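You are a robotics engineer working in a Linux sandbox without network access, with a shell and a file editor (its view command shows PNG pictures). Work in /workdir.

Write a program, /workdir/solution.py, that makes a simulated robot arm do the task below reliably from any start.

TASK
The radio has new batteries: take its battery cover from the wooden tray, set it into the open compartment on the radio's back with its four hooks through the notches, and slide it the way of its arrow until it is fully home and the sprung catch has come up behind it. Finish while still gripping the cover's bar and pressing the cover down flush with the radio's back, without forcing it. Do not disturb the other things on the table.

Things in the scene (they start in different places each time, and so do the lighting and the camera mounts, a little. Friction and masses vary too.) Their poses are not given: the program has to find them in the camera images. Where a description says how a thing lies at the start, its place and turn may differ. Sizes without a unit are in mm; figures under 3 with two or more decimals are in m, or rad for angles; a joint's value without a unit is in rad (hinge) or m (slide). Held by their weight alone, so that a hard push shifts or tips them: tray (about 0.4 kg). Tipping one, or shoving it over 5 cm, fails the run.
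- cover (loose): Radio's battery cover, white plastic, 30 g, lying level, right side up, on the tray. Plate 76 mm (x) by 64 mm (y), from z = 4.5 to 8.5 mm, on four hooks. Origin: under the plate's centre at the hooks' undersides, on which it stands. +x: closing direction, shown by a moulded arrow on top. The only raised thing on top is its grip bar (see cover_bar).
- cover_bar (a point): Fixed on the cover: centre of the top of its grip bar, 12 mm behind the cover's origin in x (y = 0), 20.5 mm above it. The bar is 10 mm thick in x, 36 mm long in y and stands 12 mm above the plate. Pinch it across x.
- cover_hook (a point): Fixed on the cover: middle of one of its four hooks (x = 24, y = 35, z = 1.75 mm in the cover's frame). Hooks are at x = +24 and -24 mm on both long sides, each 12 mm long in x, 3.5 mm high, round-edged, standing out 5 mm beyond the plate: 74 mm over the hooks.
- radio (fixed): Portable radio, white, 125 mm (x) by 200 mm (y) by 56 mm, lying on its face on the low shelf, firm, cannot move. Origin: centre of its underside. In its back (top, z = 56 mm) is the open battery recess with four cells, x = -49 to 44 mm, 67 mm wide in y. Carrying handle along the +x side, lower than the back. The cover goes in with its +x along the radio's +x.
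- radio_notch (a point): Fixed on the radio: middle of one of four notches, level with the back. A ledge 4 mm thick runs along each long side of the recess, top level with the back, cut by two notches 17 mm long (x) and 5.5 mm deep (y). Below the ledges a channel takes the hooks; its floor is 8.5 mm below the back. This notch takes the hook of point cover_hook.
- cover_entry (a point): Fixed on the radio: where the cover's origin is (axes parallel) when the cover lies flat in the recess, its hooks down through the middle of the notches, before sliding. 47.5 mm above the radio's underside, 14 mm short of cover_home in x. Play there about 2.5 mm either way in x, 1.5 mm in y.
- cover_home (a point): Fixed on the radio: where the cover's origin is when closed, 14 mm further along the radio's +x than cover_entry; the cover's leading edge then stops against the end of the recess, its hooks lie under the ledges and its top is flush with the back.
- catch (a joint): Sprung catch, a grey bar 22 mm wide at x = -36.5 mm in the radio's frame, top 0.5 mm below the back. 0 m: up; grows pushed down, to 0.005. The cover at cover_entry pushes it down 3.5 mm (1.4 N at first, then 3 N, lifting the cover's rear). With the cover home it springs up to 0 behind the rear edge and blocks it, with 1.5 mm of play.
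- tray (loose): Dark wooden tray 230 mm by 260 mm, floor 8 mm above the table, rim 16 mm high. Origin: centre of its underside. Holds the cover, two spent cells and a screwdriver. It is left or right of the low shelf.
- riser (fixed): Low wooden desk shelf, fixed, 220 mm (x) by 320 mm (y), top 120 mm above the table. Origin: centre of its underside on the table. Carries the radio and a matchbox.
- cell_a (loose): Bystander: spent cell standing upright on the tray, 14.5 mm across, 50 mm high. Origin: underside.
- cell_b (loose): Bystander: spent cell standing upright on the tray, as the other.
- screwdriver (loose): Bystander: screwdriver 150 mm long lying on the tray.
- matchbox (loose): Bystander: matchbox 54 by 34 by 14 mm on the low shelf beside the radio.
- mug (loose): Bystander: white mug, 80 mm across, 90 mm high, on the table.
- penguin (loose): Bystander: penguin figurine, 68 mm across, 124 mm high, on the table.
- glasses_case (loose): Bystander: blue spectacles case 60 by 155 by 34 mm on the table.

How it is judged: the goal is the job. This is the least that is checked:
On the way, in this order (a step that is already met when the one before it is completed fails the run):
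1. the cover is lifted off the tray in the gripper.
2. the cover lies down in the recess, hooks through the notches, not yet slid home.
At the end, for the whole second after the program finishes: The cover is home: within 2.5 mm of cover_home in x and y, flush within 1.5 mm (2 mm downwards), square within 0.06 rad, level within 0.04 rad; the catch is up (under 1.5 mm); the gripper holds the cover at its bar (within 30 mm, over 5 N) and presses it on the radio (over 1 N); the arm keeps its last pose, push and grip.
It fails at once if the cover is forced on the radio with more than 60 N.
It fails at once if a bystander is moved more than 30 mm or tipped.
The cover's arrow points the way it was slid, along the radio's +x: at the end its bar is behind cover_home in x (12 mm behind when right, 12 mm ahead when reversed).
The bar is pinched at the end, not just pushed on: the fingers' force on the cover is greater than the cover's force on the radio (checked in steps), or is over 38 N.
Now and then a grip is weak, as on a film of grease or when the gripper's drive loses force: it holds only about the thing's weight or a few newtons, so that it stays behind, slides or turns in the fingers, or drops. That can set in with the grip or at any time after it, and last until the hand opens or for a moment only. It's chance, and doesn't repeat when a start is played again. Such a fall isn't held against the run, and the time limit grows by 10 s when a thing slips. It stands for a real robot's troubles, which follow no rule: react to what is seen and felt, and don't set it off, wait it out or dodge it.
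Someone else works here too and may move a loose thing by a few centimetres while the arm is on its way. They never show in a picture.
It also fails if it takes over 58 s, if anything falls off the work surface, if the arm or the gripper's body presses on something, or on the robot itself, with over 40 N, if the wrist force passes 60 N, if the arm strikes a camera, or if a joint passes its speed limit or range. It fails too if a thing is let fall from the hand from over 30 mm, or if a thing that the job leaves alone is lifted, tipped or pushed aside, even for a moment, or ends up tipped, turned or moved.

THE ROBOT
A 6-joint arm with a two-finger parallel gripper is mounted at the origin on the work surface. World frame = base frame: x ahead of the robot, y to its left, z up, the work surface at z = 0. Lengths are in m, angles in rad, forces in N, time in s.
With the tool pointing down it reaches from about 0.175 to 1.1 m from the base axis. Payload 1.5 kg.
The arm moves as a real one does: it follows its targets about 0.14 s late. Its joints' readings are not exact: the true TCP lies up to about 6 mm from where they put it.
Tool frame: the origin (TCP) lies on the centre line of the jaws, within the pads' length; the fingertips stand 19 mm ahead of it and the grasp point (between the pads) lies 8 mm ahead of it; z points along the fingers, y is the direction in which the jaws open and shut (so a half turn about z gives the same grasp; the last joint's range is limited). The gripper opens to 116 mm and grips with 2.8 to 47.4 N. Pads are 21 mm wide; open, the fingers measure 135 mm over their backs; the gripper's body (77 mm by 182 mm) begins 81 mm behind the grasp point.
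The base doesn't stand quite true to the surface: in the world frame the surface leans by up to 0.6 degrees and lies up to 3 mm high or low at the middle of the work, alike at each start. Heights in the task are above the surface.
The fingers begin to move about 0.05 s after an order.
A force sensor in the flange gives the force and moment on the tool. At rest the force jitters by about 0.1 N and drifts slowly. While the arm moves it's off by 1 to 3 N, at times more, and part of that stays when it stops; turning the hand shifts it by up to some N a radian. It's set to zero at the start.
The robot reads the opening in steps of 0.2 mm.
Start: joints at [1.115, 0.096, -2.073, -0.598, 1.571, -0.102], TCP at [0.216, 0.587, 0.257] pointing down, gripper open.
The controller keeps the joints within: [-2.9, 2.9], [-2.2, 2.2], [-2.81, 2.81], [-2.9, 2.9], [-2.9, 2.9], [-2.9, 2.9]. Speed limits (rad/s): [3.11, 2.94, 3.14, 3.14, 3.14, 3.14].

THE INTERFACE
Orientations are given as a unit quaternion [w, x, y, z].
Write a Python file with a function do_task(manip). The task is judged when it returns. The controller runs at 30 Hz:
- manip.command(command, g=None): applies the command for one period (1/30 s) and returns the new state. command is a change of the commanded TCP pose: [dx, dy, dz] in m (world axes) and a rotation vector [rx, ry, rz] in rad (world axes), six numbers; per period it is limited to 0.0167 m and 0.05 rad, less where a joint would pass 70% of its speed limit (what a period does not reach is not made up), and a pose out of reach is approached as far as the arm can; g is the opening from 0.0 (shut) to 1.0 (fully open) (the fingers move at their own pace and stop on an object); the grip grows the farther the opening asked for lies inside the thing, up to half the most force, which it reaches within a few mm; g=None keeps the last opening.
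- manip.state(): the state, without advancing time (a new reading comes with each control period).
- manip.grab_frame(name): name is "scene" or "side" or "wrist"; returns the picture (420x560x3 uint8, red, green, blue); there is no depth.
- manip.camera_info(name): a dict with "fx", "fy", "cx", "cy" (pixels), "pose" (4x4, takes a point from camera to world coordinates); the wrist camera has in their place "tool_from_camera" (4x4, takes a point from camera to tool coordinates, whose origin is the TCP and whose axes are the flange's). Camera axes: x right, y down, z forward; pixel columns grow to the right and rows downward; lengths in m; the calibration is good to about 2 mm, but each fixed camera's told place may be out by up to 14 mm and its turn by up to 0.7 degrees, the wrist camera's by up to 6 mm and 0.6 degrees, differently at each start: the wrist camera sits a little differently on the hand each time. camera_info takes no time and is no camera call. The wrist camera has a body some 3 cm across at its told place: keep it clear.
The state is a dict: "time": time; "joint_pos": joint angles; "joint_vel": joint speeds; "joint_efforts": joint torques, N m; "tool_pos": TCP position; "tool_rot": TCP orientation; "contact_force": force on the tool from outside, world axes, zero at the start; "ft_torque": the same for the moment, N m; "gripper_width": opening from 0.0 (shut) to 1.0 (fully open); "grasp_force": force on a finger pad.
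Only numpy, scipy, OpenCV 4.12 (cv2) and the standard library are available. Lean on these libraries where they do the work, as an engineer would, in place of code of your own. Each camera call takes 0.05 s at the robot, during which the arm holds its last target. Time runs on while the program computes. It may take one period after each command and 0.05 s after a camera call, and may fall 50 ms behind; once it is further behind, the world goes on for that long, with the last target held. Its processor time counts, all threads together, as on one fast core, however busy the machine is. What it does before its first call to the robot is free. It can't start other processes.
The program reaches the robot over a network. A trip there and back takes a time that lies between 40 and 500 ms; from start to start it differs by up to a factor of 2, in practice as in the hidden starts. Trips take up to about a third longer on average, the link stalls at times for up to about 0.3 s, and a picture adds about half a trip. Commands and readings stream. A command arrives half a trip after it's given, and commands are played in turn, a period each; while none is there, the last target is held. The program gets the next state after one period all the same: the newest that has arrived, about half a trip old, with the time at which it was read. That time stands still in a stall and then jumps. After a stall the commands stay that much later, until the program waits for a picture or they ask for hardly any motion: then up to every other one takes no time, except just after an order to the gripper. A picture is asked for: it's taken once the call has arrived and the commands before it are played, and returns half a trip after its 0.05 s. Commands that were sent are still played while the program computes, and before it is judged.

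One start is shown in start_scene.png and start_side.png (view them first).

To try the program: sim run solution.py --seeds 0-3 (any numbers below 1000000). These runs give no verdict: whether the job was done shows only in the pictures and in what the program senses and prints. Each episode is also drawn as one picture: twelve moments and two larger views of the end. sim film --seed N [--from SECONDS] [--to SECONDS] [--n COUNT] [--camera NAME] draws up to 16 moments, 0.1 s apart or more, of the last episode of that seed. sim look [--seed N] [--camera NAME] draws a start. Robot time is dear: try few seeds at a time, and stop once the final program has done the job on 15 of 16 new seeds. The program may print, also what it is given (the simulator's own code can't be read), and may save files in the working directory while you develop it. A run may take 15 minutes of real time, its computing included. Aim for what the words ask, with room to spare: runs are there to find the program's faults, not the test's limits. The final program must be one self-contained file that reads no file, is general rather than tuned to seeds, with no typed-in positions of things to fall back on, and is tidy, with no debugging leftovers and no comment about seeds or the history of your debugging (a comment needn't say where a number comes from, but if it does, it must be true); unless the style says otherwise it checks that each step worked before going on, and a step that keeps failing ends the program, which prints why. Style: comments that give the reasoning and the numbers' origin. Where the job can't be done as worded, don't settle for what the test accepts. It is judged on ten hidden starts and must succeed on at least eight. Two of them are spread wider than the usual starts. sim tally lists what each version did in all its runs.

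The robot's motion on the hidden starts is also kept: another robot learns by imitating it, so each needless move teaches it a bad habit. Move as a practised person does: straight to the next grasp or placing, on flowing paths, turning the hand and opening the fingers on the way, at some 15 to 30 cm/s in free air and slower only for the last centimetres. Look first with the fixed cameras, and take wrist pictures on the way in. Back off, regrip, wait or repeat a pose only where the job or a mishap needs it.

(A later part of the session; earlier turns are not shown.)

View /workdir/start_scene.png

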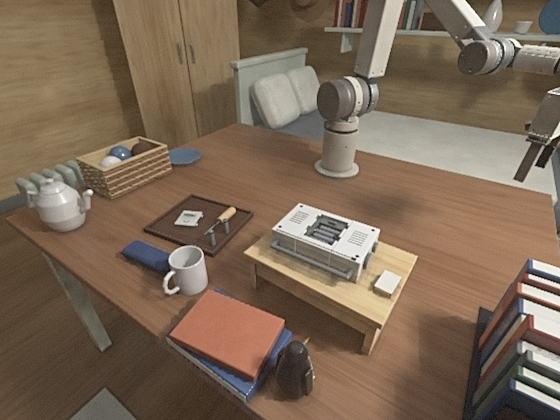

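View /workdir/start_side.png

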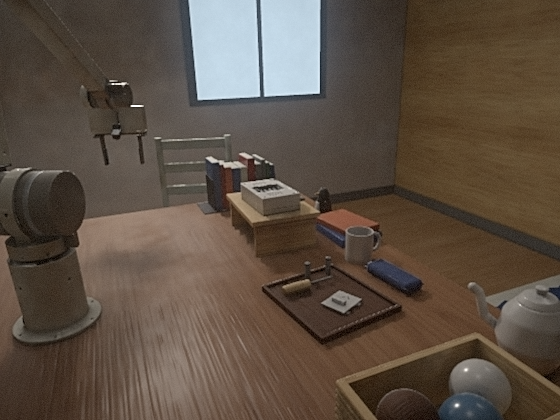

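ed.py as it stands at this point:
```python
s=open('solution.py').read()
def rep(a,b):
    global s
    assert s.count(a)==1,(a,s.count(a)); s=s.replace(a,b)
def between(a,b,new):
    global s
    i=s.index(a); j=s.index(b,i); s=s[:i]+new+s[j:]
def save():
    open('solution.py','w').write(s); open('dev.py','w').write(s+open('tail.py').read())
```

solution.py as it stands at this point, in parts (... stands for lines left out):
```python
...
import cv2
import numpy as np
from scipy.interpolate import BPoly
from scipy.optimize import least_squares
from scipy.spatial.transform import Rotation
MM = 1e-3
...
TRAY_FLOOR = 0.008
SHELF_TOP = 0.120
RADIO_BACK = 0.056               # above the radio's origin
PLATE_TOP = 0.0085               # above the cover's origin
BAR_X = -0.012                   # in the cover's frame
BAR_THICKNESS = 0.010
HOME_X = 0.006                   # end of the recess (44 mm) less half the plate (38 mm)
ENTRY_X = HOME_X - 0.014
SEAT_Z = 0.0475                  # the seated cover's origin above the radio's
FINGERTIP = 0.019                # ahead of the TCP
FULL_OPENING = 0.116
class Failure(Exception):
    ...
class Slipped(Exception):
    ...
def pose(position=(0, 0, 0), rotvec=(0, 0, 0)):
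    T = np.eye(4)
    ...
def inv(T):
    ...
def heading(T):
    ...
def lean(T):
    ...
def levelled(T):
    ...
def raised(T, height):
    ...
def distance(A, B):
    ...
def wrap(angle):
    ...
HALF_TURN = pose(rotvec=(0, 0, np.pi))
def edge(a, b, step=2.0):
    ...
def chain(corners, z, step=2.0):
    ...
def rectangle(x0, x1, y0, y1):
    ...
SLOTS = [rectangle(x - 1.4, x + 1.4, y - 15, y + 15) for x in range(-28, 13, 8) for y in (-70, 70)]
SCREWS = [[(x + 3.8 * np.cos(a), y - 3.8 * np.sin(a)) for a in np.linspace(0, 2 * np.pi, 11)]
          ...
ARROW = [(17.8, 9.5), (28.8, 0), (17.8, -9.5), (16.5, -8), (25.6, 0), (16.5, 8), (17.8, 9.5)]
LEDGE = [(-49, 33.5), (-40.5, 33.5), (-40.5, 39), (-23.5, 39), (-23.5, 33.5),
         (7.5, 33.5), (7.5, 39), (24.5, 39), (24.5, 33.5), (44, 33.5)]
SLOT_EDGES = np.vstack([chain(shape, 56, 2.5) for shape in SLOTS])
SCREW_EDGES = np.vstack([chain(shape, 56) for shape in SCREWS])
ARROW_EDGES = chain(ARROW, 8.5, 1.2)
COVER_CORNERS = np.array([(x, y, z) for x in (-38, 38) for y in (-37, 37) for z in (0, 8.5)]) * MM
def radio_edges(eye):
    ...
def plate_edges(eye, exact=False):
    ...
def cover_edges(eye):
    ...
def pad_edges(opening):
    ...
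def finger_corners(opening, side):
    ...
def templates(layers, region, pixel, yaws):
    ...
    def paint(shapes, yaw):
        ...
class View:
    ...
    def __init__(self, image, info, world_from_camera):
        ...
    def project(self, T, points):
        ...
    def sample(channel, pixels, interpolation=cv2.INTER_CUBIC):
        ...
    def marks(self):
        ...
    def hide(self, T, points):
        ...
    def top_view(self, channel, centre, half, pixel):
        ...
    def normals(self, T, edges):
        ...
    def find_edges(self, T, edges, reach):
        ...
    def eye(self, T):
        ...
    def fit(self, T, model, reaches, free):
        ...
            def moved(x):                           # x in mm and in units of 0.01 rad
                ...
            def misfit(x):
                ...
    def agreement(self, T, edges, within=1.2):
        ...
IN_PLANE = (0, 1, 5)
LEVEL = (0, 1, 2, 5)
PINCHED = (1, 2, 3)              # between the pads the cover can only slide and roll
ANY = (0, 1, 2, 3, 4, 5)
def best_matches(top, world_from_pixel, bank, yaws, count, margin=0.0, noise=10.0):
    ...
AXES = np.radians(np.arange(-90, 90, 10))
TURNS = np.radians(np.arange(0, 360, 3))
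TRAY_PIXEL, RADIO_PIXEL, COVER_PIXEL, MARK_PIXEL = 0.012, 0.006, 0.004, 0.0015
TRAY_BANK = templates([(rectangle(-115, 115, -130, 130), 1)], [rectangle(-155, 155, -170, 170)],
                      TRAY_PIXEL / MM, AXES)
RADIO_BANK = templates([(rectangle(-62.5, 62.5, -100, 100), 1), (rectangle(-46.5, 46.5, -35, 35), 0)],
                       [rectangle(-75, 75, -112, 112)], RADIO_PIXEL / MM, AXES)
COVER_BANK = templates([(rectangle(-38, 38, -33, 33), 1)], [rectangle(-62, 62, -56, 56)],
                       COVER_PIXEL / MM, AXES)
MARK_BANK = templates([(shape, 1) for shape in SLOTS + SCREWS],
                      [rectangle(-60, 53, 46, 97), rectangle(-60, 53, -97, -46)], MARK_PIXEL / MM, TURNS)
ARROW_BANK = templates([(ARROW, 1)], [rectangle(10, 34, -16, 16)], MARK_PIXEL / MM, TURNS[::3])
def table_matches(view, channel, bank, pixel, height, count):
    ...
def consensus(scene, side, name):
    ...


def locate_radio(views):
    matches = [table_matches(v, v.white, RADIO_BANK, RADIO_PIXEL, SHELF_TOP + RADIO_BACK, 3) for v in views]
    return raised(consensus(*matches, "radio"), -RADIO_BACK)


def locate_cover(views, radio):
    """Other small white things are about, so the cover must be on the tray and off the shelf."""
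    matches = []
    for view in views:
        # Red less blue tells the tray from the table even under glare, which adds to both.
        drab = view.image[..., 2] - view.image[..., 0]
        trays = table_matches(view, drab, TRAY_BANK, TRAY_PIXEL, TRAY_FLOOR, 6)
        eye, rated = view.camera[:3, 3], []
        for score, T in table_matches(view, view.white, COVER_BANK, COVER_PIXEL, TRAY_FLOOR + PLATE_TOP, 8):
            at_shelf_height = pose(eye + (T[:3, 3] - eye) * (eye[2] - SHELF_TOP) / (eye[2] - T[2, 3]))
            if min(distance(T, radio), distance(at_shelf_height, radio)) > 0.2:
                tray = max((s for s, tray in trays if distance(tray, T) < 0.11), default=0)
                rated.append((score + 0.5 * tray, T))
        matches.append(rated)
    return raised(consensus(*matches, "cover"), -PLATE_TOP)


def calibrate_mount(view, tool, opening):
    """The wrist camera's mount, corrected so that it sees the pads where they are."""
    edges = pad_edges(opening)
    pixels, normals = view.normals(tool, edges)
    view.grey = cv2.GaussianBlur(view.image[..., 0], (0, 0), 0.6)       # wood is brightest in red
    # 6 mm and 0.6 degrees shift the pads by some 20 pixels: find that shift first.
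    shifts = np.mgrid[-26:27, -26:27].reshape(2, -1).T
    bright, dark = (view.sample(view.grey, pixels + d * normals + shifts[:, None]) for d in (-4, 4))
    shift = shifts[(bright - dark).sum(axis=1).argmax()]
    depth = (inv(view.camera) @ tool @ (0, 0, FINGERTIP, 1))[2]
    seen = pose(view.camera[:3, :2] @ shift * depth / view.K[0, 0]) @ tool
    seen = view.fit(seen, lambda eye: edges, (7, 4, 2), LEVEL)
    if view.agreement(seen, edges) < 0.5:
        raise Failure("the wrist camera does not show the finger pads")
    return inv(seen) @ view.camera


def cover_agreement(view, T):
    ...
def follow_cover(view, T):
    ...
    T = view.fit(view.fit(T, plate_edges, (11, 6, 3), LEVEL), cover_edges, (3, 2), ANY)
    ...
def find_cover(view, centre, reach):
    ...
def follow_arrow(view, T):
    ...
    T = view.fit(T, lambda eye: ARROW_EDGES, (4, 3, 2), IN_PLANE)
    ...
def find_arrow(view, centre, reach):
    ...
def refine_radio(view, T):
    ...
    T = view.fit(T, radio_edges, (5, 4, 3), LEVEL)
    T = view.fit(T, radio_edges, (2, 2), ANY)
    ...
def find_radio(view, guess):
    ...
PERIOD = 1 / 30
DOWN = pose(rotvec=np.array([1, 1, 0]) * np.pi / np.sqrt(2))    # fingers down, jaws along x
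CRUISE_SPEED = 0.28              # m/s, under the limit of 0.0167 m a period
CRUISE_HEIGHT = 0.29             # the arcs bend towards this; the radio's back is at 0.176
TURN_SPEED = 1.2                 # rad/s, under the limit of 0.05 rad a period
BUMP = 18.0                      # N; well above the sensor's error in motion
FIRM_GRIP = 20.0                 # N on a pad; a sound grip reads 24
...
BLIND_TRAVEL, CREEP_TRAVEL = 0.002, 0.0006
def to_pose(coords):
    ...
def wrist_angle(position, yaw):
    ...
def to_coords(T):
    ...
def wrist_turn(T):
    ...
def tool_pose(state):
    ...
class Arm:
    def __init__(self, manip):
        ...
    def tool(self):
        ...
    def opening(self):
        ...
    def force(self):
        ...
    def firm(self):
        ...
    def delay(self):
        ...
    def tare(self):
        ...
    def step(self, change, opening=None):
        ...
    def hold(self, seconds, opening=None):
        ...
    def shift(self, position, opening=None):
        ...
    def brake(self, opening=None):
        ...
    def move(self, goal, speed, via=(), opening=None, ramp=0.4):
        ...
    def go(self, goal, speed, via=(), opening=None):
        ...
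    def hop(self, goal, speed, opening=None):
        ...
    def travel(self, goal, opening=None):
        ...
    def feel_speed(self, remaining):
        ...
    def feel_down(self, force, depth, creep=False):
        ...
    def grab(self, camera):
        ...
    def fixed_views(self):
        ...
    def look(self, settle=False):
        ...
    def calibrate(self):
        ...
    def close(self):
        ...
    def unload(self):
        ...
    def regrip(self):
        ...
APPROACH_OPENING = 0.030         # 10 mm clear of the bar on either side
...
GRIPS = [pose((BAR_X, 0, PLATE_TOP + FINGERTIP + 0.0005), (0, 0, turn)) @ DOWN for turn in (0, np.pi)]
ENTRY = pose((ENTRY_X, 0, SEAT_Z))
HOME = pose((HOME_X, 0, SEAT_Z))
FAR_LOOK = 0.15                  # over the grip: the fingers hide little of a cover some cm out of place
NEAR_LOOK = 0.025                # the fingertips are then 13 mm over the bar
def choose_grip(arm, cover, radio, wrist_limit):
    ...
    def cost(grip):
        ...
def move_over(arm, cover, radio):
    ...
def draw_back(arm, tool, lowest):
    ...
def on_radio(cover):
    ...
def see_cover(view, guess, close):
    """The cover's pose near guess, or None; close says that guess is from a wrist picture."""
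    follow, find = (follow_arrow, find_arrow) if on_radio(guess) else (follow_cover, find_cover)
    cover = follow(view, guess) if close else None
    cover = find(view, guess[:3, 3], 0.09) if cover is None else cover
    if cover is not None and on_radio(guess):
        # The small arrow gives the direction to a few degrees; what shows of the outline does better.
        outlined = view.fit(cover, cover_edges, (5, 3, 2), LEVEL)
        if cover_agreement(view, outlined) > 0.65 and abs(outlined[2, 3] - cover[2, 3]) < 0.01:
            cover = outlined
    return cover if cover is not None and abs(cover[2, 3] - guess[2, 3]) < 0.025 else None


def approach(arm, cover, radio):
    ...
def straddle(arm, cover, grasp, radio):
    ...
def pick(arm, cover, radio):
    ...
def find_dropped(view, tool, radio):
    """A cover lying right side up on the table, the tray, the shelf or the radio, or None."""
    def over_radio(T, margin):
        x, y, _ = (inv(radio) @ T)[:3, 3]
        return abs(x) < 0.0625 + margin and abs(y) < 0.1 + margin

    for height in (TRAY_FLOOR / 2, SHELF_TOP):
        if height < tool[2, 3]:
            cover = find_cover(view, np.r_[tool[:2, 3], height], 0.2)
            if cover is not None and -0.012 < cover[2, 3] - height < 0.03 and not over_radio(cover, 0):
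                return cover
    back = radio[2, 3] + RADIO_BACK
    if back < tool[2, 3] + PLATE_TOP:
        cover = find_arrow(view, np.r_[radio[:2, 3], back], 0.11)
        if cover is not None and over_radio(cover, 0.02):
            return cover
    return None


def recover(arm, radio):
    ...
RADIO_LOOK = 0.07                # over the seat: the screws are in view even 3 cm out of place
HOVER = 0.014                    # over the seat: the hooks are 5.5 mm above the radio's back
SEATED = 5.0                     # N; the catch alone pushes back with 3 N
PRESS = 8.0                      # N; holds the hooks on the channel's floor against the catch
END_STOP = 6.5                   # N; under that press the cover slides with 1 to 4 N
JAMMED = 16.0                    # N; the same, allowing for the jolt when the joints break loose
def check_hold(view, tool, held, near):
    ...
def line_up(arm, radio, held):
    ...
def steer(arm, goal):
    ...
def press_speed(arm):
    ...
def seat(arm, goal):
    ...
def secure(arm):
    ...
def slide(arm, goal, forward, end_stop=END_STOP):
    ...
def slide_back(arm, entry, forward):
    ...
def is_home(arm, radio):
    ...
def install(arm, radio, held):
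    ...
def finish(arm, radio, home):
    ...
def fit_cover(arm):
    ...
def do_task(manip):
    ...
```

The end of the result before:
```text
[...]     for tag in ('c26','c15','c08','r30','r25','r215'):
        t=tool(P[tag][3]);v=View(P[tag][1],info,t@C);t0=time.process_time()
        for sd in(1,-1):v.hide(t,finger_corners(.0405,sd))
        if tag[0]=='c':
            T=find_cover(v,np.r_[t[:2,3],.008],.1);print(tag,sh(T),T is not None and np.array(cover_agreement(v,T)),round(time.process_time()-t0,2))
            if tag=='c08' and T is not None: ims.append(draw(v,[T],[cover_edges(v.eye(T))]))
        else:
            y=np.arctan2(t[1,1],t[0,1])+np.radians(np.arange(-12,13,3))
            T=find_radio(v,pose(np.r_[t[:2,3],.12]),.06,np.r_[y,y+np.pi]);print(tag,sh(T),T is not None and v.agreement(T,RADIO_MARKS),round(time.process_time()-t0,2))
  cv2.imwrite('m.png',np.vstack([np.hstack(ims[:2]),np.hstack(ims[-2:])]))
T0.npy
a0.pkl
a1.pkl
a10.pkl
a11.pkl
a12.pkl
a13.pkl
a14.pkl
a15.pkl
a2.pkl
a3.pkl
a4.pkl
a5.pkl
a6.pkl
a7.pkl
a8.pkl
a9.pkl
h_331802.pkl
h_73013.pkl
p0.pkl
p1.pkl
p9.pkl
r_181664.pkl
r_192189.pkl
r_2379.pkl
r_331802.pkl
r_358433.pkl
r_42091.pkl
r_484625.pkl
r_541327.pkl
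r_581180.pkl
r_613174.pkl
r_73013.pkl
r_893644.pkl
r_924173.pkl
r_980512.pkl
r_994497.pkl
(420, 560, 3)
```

```bash
cd /workdir && ls pics | grep look | wc -l; ls | grep -v '\.py$'; cat > c2.py <<'E'
import pickle,numpy as np,solution
from solution import *
np.set_printoptions(precision=3,suppress=True,linewidth=200)
d=pickle.load(open('d/a0.pkl','rb'))
for i in (0,1,2,3): 
    e=pickle.load(open(f'd/a{i}.pkl','rb')); print(e['scene_info']['pose'][:3,3],e['scene_info']['pose'][:3,2],e['side_info']['pose'][:3,3])
V=[View(cv2.imread(f'pics/look_{n}.png')[...,::-1].copy(),d[c+'_info'],d[c+'_info']['pose']) for n,c in((134,'scene'),(135,'side'))]
r=locate_radio(V); print(r[:3,3])
c0=solution.consensus
def cons(a,b,n):
    for L in(a,b): print([(round(float(s),2),T[:2,3]) for s,T in L])
    return c0(a,b,n)
solution.consensus=cons
print(locate_cover(V,r)[:3,3])
for v in V: print([(round(float(s),2),T[:2,3]) for s,T in table_matches(v,v.white,COVER_BANK,COVER_PIXEL,.0165,8)])
tops=[v.top_view(v.image,(.55,0,.0165),(.35,.57),.0015)[0] for v in V]
cv2.imwrite('m.png',np.hstack(tops)[...,::-1])
E
python3 c2.py
```

View /workdir/m.png

```text
15
L
d
m.png
m2.png
mk.sh
pics
start_scene.png
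start_side.png
[1.135 0.424 0.594] [-0.679 -0.457 -0.575] [ 0.159 -0.971  0.529]
[1.123 0.447 0.587] [-0.633 -0.493 -0.598] [ 0.176 -0.974  0.525]
[1.105 0.456 0.581] [-0.656 -0.49  -0.574] [ 0.163 -0.959  0.535]
[1.125 0.458 0.582] [-0.657 -0.516 -0.551] [ 0.176 -0.953  0.525]
[ 0.412 -0.15   0.12 ]
[(1.04, array([0.41, 0.16])), (0.53, array([0.614, 0.316])), (0.49, array([0.518, 0.392])), (0.72, array([ 0.686, -0.172])), (0.44, array([0.29 , 0.212]))]
[(0.57, array([ 0.77 , -0.048])), (0.56, array([0.818, 0.02 ])), (0.91, array([0.614, 0.348])), (0.53, array([ 0.75 , -0.084])), (0.52, array([ 0.798, -0.016]))]
[0.41  0.16  0.008]
[(0.79, array([0.41, 0.16])), (0.53, array([0.614, 0.316])), (0.52, array([ 0.314, -0.096])), (0.5, array([ 0.31 , -0.136])), (0.49, array([0.518, 0.392])), (0.46, array([ 0.686, -0.172])), (0.44, array([0.29 , 0.212])), (0.42, array([ 0.35 , -0.308]))]
[(0.59, array([ 0.406, -0.068])), (0.57, array([ 0.77 , -0.048])), (0.56, array([0.818, 0.02 ])), (0.54, array([0.614, 0.348])), (0.53, array([ 0.75 , -0.084])), (0.53, array([0.618, 0.128])), (0.52, array([ 0.798, -0.016])), (0.52, array([0.47, 0.24]))]
[ WARN:0@1.637] global loadsave.cpp:1063 imwrite_ Unsupported depth image for selected encoder is fallbacked to CV_8U.
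```

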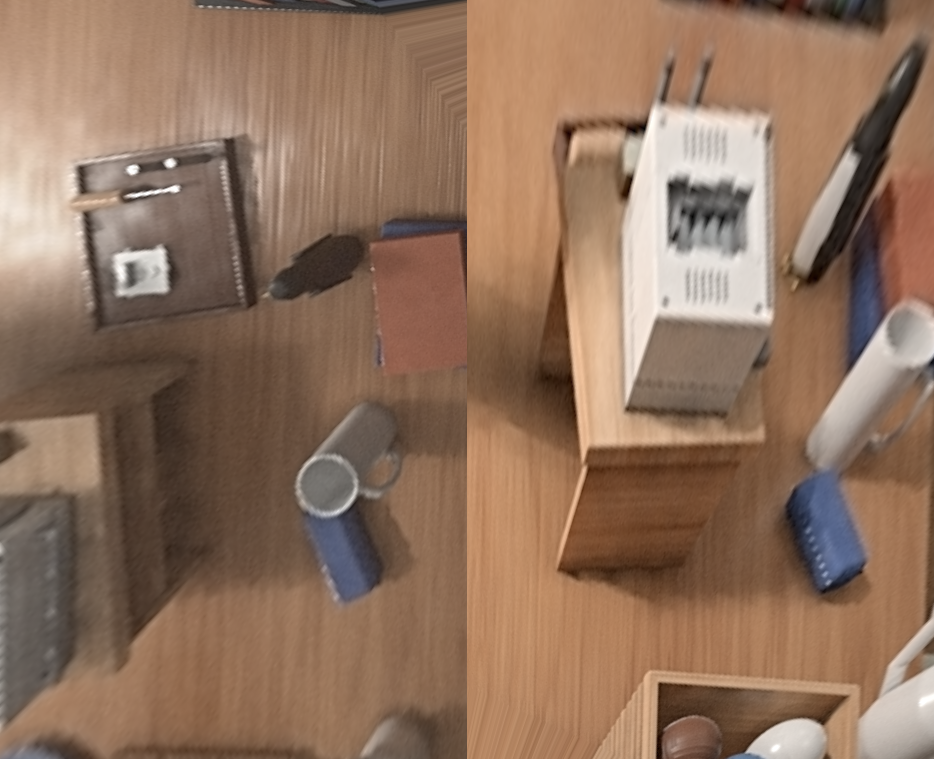

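```bash
cd /workdir && ls L | head -5; ls L | wc -l; cp solution.py old_sol.py; python3 - <<'E'
from ed import *
between("def locate_cover(views, radio):","def calibrate_mount",'''def behind_shelf(view, T, radio):
    """True if the line of sight to T meets the radio's back or the shelf round the radio."""
    eye = view.camera[:3, 3]
    for height, radius in ((SHELF_TOP + RADIO_BACK, 0.14), (SHELF_TOP, 0.2)):   # about half their diagonals
        crossing = eye + (T[:3, 3] - eye) * (eye[2] - height) / (eye[2] - T[2, 3])
        if distance(pose(crossing), radio) < radius:
            return True
    return False


def locate_cover(views, radio):
    """Other white things are about, so the cover must be on the tray and clear of the shelf."""
    matches = []
    for view in views:
        # Red less blue tells the tray from the table even under glare, which adds to both.
        drab = view.image[..., 2] - view.image[..., 0]
        trays = table_matches(view, drab, TRAY_BANK, TRAY_PIXEL, TRAY_FLOOR, 6)
        rated = []
        for score, T in table_matches(view, view.white, COVER_BANK, COVER_PIXEL, TRAY_FLOOR + PLATE_TOP, 8):
            if distance(T, radio) > 0.2 and not behind_shelf(view, T, radio):
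                tray = max((s for s, tray in trays if distance(tray, T) < 0.11), default=0)
                rated.append((score + 0.5 * tray, T))
        matches.append(rated)
    return raised(consensus(*matches, "cover"), -PLATE_TOP)


''')
rep('''    cover = find(view, guess[:3, 3], 0.09) if cover is None else cover
''','''    # First as far as it may have been moved; then as far as the tray is wide, in case the
    # fixed cameras took something else for it.
    for reach in (0.09,) if on_radio(guess) else (0.09, 0.26):
        cover = find(view, guess[:3, 3], reach) if cover is None else cover
''')
save()
E
```

```text
100_scene.png
100_side.png
101_scene.png
101_side.png
102_scene.png
120
```

```bash
cd /workdir && cp pics/look_134.png L/4010_scene.png; cp pics/look_135.png L/4010_side.png; cat > c3.py <<'E'
import pickle,glob,numpy as np,solution,old_sol,cv2
np.set_printoptions(precision=3,suppress=True,linewidth=200)
d0=pickle.load(open('d/a0.pkl','rb'))
cases=[]
for i in range(16):
    d=pickle.load(open(f'd/a{i}.pkl','rb')); cases.append((i,[(d[c],d[c+'_info']) for c in('scene','side')]))
for f in sorted(glob.glob('L/*_scene.png')):
    n=f[2:-10]; cases.append((n,[(cv2.imread(f'L/{n}_{c}.png')[...,::-1].copy(),d0[c+'_info']) for c in('scene','side')]))
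def run(m,ims):
    V=[m.View(im,i,i['pose']) for im,i in ims]; r=m.locate_radio(V); keep=[]
    c0=m.consensus
    m.consensus=lambda a,b,n:(keep.append((a,b)),c0(a,b,n))[1]
    c=m.locate_cover(V,r); m.consensus=c0
    a,b=keep[0]; o=a+b+[(max(s,t)+.2*min(s,t),A) for s,A in a for t,B in b if m.distance(A,B)<.07]
    best=max(s for s,T in o); sec=max([(s,tuple(T[:2,3])) for s,T in o if m.distance(T,c)>.08],default=(0,()))
    return c[:2,3],best,sec,r[:2,3]
R=[]
for n,ims in cases:
    o,s=run(old_sol,ims),run(solution,ims); R.append((o[1]-o[2][0],s[1]-s[2][0]))
    if min(R[-1])<0.25 or np.linalg.norm(o[0]-s[0])>1e-6: print(n,'old',o[0],'%.2f %.2f'%(o[1],o[2][0]),np.array(o[2][1]),'new',s[0],'%.2f %.2f'%(s[1],s[2][0]),np.array(s[2][1]),'radio',s[3])
R=np.array(R);print(np.sort(R,0)[:12].T)
E
python3 c3.py
```

```text
7 old [0.562 0.196] 1.15 0.98 [0.702 0.292] new [0.562 0.196] 1.15 0.77 [0.702 0.292] radio [ 0.454 -0.192]
13 old [0.55 0.22] 1.41 0.90 [0.642 0.192] new [0.562 0.212] 1.23 0.70 [ 0.702 -0.144] radio [ 0.448 -0.21 ]
104 old [ 0.562 -0.2  ] 1.26 1.25 [ 0.518 -0.268] new [ 0.562 -0.2  ] 1.26 1.25 [ 0.518 -0.268] radio [0.55  0.225]
111 old [ 0.458 -0.364] 1.33 1.25 [ 0.522 -0.288] new [ 0.458 -0.364] 1.33 1.25 [ 0.522 -0.288] radio [0.418 0.15 ]
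113 old [ 0.538 -0.416] 1.37 1.24 [ 0.55  -0.328] new [ 0.538 -0.416] 1.37 1.24 [ 0.55  -0.328] radio [0.406 0.198]
131 old [ 0.494 -0.304] 1.29 1.28 [ 0.446 -0.372] new [ 0.494 -0.304] 1.29 1.28 [ 0.446 -0.372] radio [0.55  0.216]
135 old [ 0.414 -0.402] 1.38 1.22 [ 0.402 -0.316] new [ 0.414 -0.402] 1.38 1.22 [ 0.402 -0.316] radio [0.424 0.252]
147 old [0.578 0.054] 1.33 0.79 [0.738 0.068] new [0.578 0.032] 1.18 0.75 [ 0.682 -0.188] radio [ 0.49  -0.339]
156 old [0.542 0.108] 1.33 0.78 [0.682 0.112] new [0.526 0.096] 1.18 0.67 [ 0.682 -0.112] radio [ 0.487 -0.318]
4010 old [0.41 0.16] 1.04 1.02 [0.614 0.316] new [0.41 0.16] 1.04 0.72 [ 0.686 -0.172] radio [ 0.412 -0.15 ]
[[0.003 0.013 0.022 0.078 0.129 0.159 0.176 0.254 0.265 0.298 0.313 0.334]
 [0.003 0.013 0.078 0.129 0.159 0.265 0.323 0.334 0.362 0.369 0.378 0.388]]
```

```bash
cd /workdir && python3 - <<'E'
from ed import *
between("def behind_shelf(view, T, radio):","def locate_cover",'''def over_radio(T, radio, margin):
    x, y, _ = (inv(radio) @ T)[:3, 3]
    return abs(x) < 0.0625 + margin and abs(y) < 0.1 + margin


def behind_shelf(view, T, radio):
    """True if the line of sight to T meets the radio's back, or the shelf round the radio."""
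    eye = view.camera[:3, 3]
    back, shelf = (pose(eye + (T[:3, 3] - eye) * (eye[2] - height) / (eye[2] - T[2, 3]))
                   for height in (SHELF_TOP + RADIO_BACK, SHELF_TOP))
    return over_radio(back, radio, 0.02) or distance(shelf, radio) < 0.2    # half the shelf's diagonal


''')
rep('''    def over_radio(T, margin):
        x, y, _ = (inv(radio) @ T)[:3, 3]
        return abs(x) < 0.0625 + margin and abs(y) < 0.1 + margin

''','')
rep("not over_radio(cover, 0):","not over_radio(cover, radio, 0):")
rep("over_radio(cover, 0.02):","over_radio(cover, radio, 0.02):")
save()
E
python3 c3.py; python3 -m pyflakes solution.py 2>&1 | head; awk 'length>115' solution.py
```

```text
7 old [0.562 0.196] 1.15 0.98 [0.702 0.292] new [0.562 0.196] 1.15 0.77 [0.702 0.292] radio [ 0.454 -0.192]
13 old [0.55 0.22] 1.41 0.90 [0.642 0.192] new [0.562 0.212] 1.23 0.70 [ 0.702 -0.144] radio [ 0.448 -0.21 ]
104 old [ 0.562 -0.2  ] 1.26 1.25 [ 0.518 -0.268] new [ 0.562 -0.2  ] 1.26 1.25 [ 0.518 -0.268] radio [0.55  0.225]
111 old [ 0.458 -0.364] 1.33 1.25 [ 0.522 -0.288] new [ 0.458 -0.364] 1.33 1.25 [ 0.522 -0.288] radio [0.418 0.15 ]
113 old [ 0.538 -0.416] 1.37 1.24 [ 0.55  -0.328] new [ 0.538 -0.416] 1.37 1.24 [ 0.55  -0.328] radio [0.406 0.198]
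131 old [ 0.494 -0.304] 1.29 1.28 [ 0.446 -0.372] new [ 0.494 -0.304] 1.29 1.28 [ 0.446 -0.372] radio [0.55  0.216]
135 old [ 0.414 -0.402] 1.38 1.22 [ 0.402 -0.316] new [ 0.414 -0.402] 1.38 1.22 [ 0.402 -0.316] radio [0.424 0.252]
147 old [0.578 0.054] 1.33 0.79 [0.738 0.068] new [0.578 0.032] 1.18 0.75 [ 0.682 -0.188] radio [ 0.49  -0.339]
4010 old [0.41 0.16] 1.04 1.02 [0.614 0.316] new [0.41 0.16] 1.04 0.72 [ 0.686 -0.172] radio [ 0.412 -0.15 ]
[[0.003 0.013 0.022 0.078 0.129 0.159 0.176 0.254 0.265 0.298 0.313 0.334]
 [0.003 0.013 0.078 0.129 0.159 0.265 0.323 0.334 0.362 0.369 0.378 0.388]]
```

```bash
cd /workdir && python3 - <<'E'
import pickle,time
from solution import *
for n in (893644,581180,358433,994497,2379,484625,73013,331802):
    pics,log,info=pickle.load(open(f'd/r_{n}.pkl','rb'))
    V=[View(p[1],info[p[0]],info[p[0]]['pose']) for p in pics[:2]]
    c=locate_cover(V,locate_radio(V)); wi=info['wrist']; s=pics[3][2]; t=tool_pose(s); v=View(pics[3][1],wi,t@wi['tool_from_camera'])
    for sd in(1,-1): v.hide(t,finger_corners(s['gripper_width']*FULL_OPENING,sd))
    ref=see_cover(v,c,False); out=[]
    for o in ((.2,.1,0),(-.15,-.2,0),(0,.24,0)):
        t0=time.process_time(); r=see_cover(v,pose(o)@c,False); out.append((None if r is None else round(distance(r,ref)*1e3,1),round(time.process_time()-t0,2)))
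    print(n,out)
E
sim run solution.py --seeds 4010 2>&1 | grep -v drawn; sim run solution.py --seeds 5000-5007 2>&1 | grep -v drawn
```

```text
893644 [(np.float64(0.0), 0.19), (np.float64(0.0), 0.19), (np.float64(0.0), 0.16)]
581180 [(np.float64(0.0), 0.23), (np.float64(0.0), 0.22), (np.float64(0.0), 0.18)]
358433 [(np.float64(0.0), 0.19), (np.float64(0.0), 0.14), (np.float64(0.0), 0.19)]
994497 [(np.float64(0.0), 0.18), (np.float64(0.0), 0.21), (np.float64(0.0), 0.18)]
2379 [(np.float64(0.0), 0.22), (np.float64(0.0), 0.17), (np.float64(0.0), 0.2)]
484625 [(np.float64(0.0), 0.2), (np.float64(0.0), 0.23), (np.float64(0.0), 0.24)]
73013 [(np.float64(0.0), 0.21), (np.float64(0.0), 0.2), (np.float64(0.0), 0.21)]
331802 [(np.float64(0.0), 0.2), (np.float64(0.0), 0.21), (np.float64(0.0), 0.2)]
seed 4010: ran (18.2 s, 0.57 s of it while the program computed)
  peaks (forces smoothed over 0.04 s; joint_speed as a share of its limit): {'wrist_N': 22.94, 'joint_speed': 0.32}
  printed:
    the cover is home
1 run
seed 5000: ran (19.11 s, 0.67 s of it while the program computed)
  peaks (forces smoothed over 0.04 s; joint_speed as a share of its limit): {'wrist_N': 22.6, 'joint_speed': 0.29}
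  printed:
    the cover is home
seed 5001: ran (21.82 s, 0.78 s of it while the program computed)
  peaks (forces smoothed over 0.04 s; joint_speed as a share of its limit): {'wrist_N': 18.71, 'joint_speed': 0.27}
  printed:
    the cover is home
seed 5002: ran (23.54 s, 0.79 s of it while the program computed)
  peaks (forces smoothed over 0.04 s; joint_speed as a share of its limit): {'wrist_N': 21.64, 'joint_speed': 0.22}
  printed:
    the cover is home
seed 5003: ran (25.45 s, 1.15 s of it while the program computed)
  peaks (forces smoothed over 0.04 s; joint_speed as a share of its limit): {'wrist_N': 18.06, 'joint_speed': 0.34}
  printed:
    the cover has shifted in the fingers
    the cover has shifted in the fingers
    the cover is home
seed 5004: ran (21.98 s, 0.61 s of it while the program computed)
  peaks (forces smoothed over 0.04 s; joint_speed as a share of its limit): {'wrist_N': 19.82, 'joint_speed': 0.36}
  printed:
    the cover is home
seed 5005: ran (18.92 s, 0.62 s of it while the program computed)
  peaks (forces smoothed over 0.04 s; joint_speed as a share of its limit): {'wrist_N': 17.23, 'joint_speed': 0.31}
  printed:
    the cover is home
seed 5006: ran (20.3 s, 0.78 s of it while the program computed)
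  peaks (forces smoothed over 0.04 s; joint_speed as a share of its limit): {'wrist_N': 23.1, 'joint_speed': 0.24}
  printed:
    the cover is home
seed 5007: ran (21.19 s, 0.77 s of it while the program computed)
  peaks (forces smoothed over 0.04 s; joint_speed as a share of its limit): {'wrist_N': 17.95, 'joint_speed': 0.36}
  printed:
    the cover is home
8 run
```

```bash
cd /workdir && sim run solution.py --seeds 5008-5015 2>&1 | grep -v drawn; sim tally | tail -3; sim film --seed 5003 --from 7 --to 19 --n 16 --camera wrist; python3 - <<'E'
import cv2,glob,numpy as np
ims=[]
for s in range(5000,5016):
    p=glob.glob(f'pics/film_*_{s}.png')[0]; im=cv2.imread(p)[675:1125,130:580].copy()
    cv2.putText(im,str(s),(5,40),0,0.8,(0,255,255),2); ims.append(im)
cv2.imwrite('m.png',np.vstack([np.hstack(ims[i:i+4]) for i in range(0,16,4)]))
cv2.imwrite('m2.png',cv2.imread(glob.glob('pics/part_*_5003.png')[0]))
E
```

View /workdir/m.png

View /workdir/m2.png

```text
seed 5008: ran (20.02 s, 0.7 s of it while the program computed)
  peaks (forces smoothed over 0.04 s; joint_speed as a share of its limit): {'wrist_N': 19.42, 'joint_speed': 0.22}
  printed:
    the cover is home
seed 5009: ran (19.02 s, 0.69 s of it while the program computed)
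  peaks (forces smoothed over 0.04 s; joint_speed as a share of its limit): {'wrist_N': 24.12, 'joint_speed': 0.39}
  printed:
    the cover is home
seed 5010: ran (19.67 s, 0.66 s of it while the program computed)
  peaks (forces smoothed over 0.04 s; joint_speed as a share of its limit): {'wrist_N': 20.24, 'joint_speed': 0.35}
  printed:
    the cover is home
seed 5011: ran (21.26 s, 0.73 s of it while the program computed)
  peaks (forces smoothed over 0.04 s; joint_speed as a share of its limit): {'wrist_N': 18.75, 'joint_speed': 0.24}
  printed:
    the cover is home
seed 5012: ran (22.19 s, 0.92 s of it while the program computed)
  peaks (forces smoothed over 0.04 s; joint_speed as a share of its limit): {'wrist_N': 18.93, 'joint_speed': 0.27}
  printed:
    the cover is home
seed 5013: ran (20.82 s, 0.66 s of it while the program computed)
  peaks (forces smoothed over 0.04 s; joint_speed as a share of its limit): {'wrist_N': 24.22, 'joint_speed': 0.32}
  printed:
    the cover is home
seed 5014: ran (24.4 s, 0.65 s of it while the program computed)
  peaks (forces smoothed over 0.04 s; joint_speed as a share of its limit): {'wrist_N': 17.46, 'joint_speed': 0.28}
  printed:
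    weak grip: gripping afresh
    the cover is home
seed 5015: ran (21.7 s, 0.73 s of it while the program computed)
  peaks (forces smoothed over 0.04 s; joint_speed as a share of its limit): {'wrist_N': 24.49, 'joint_speed': 0.37}
  printed:
    the cover is home
8 run
version 33, dev.py: 2 runs, on seeds 3002,3004; peak wrist force 25 N, highest fall 0 mm, largest shift of a thing to be left alone 0 mm
version 34, solution.py: 16 runs, on seeds 4000-4015; peak wrist force 25 N, highest fall 0 mm, largest shift of a thing to be left alone 0 mm
version 35, solution.py as it stands: 17 runs, on seeds 4010,5000-5015; peak wrist force 24 N, highest fall 0 mm, largest shift of a thing to be left alone 0 mm
picture: /workdir/pics/part_6_5003.png
```

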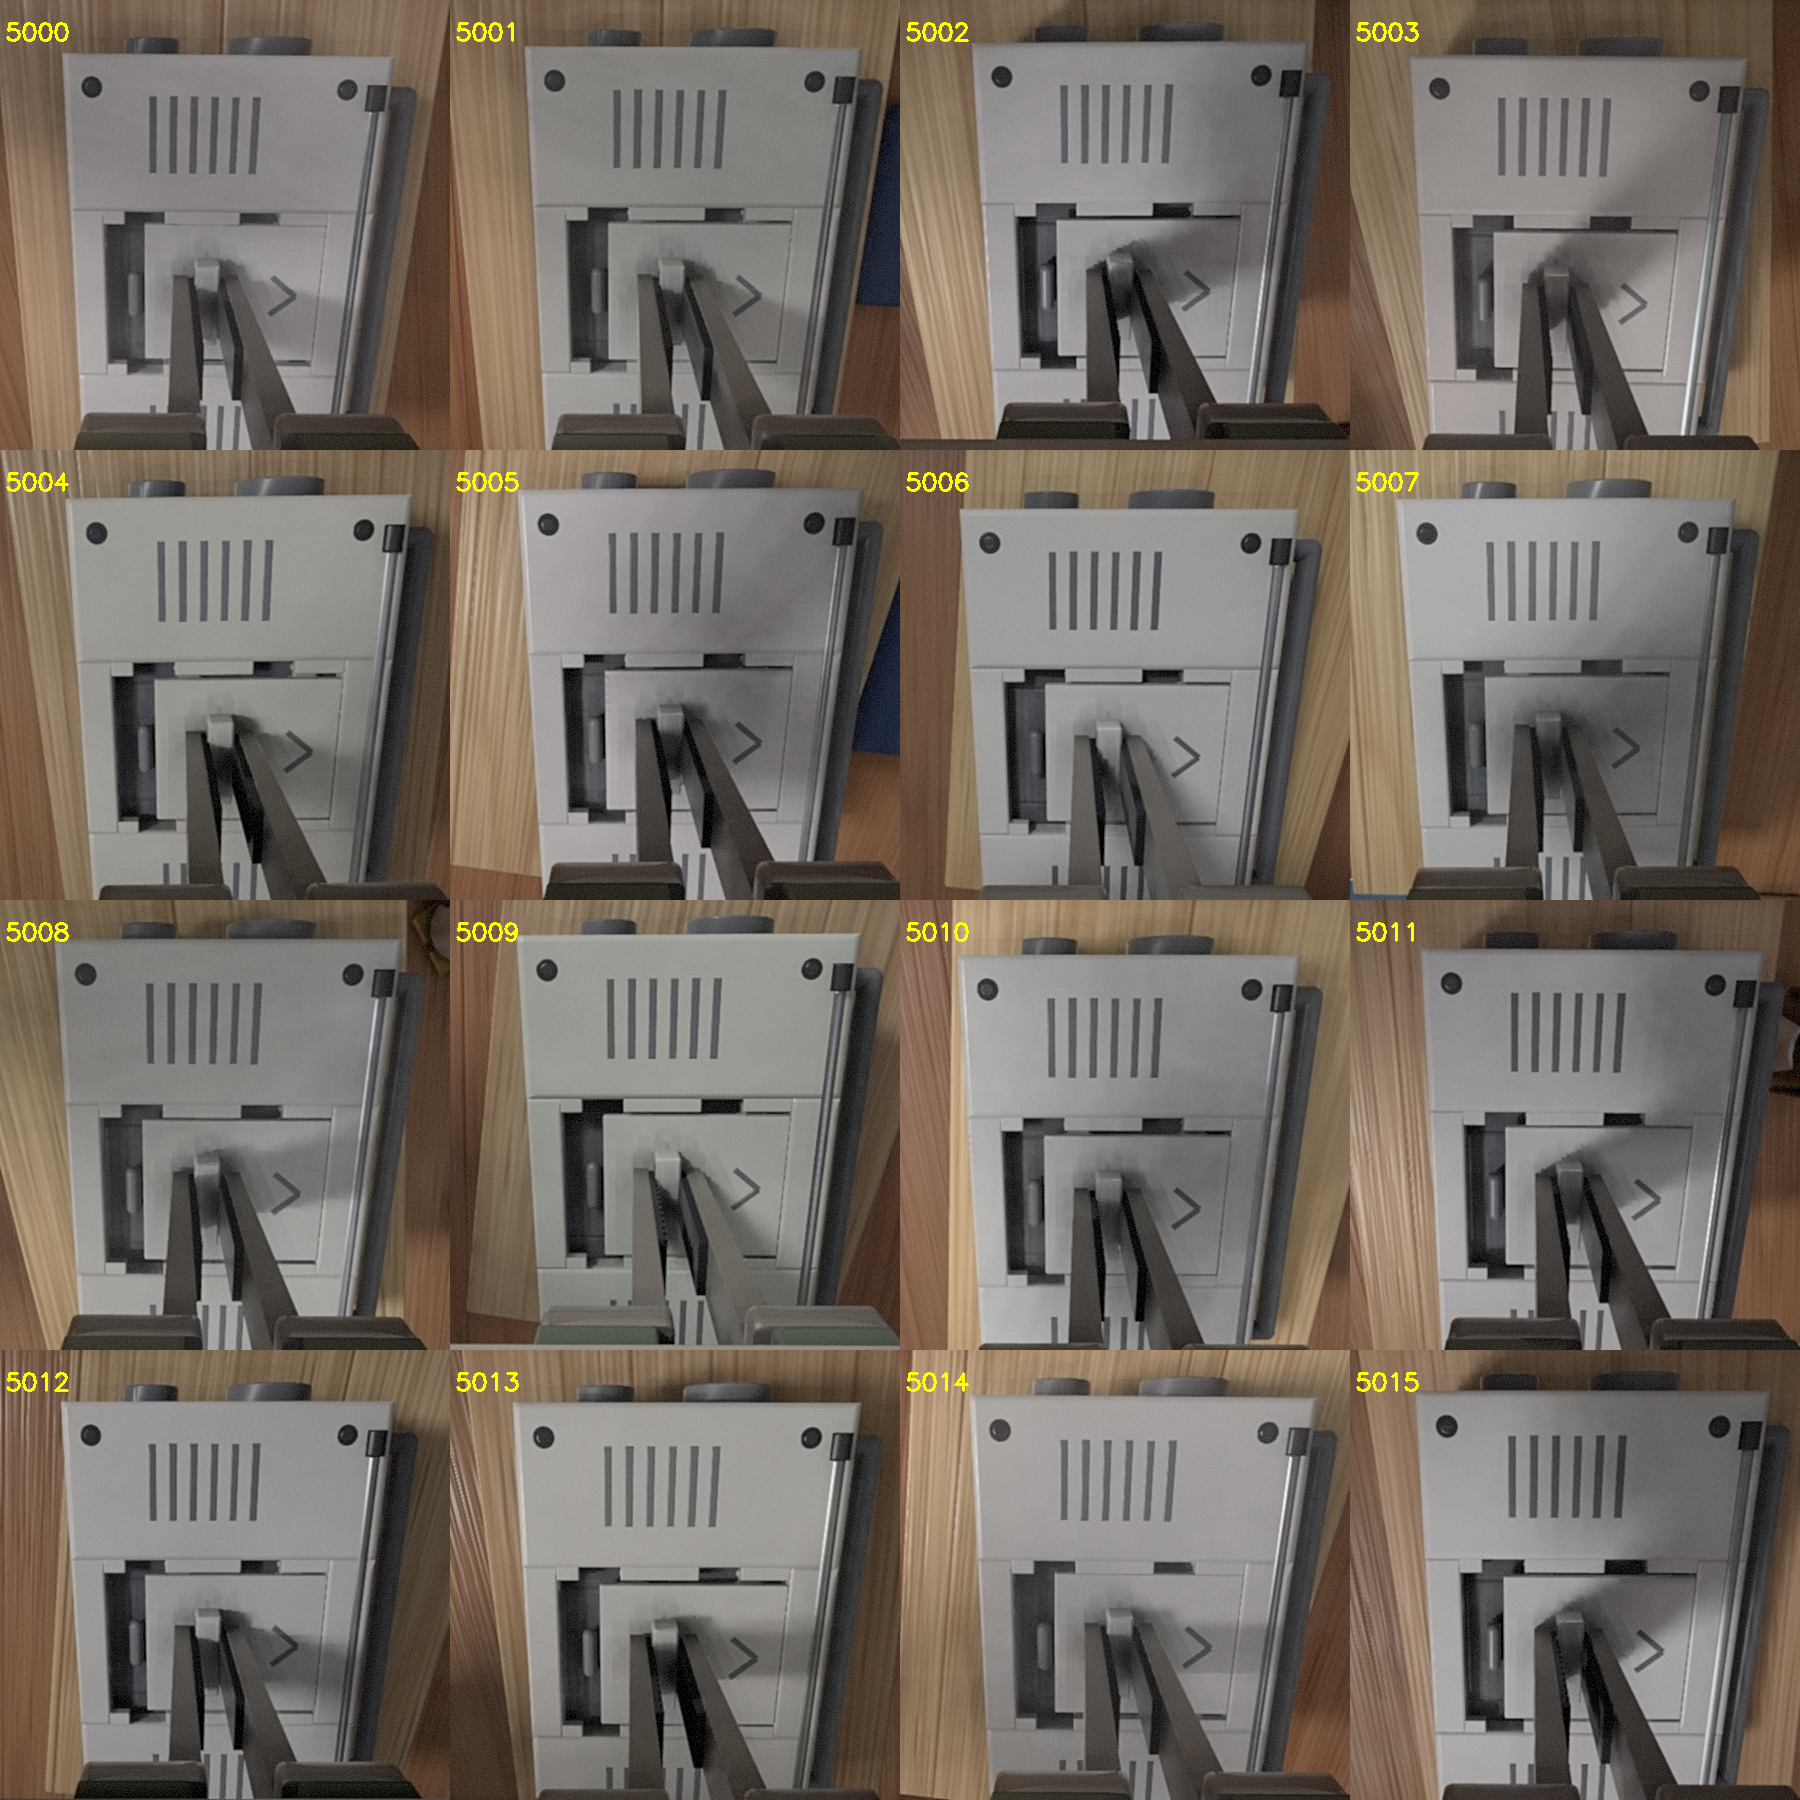

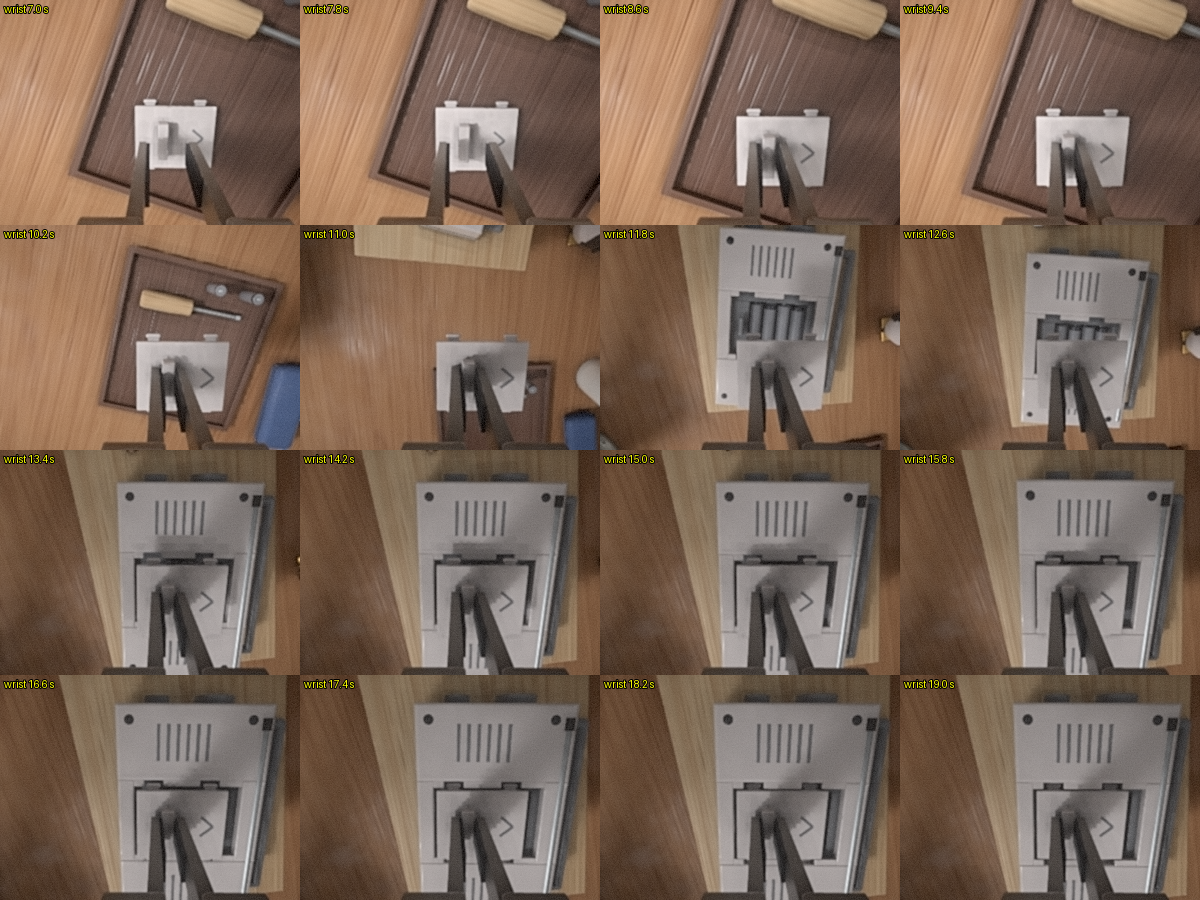

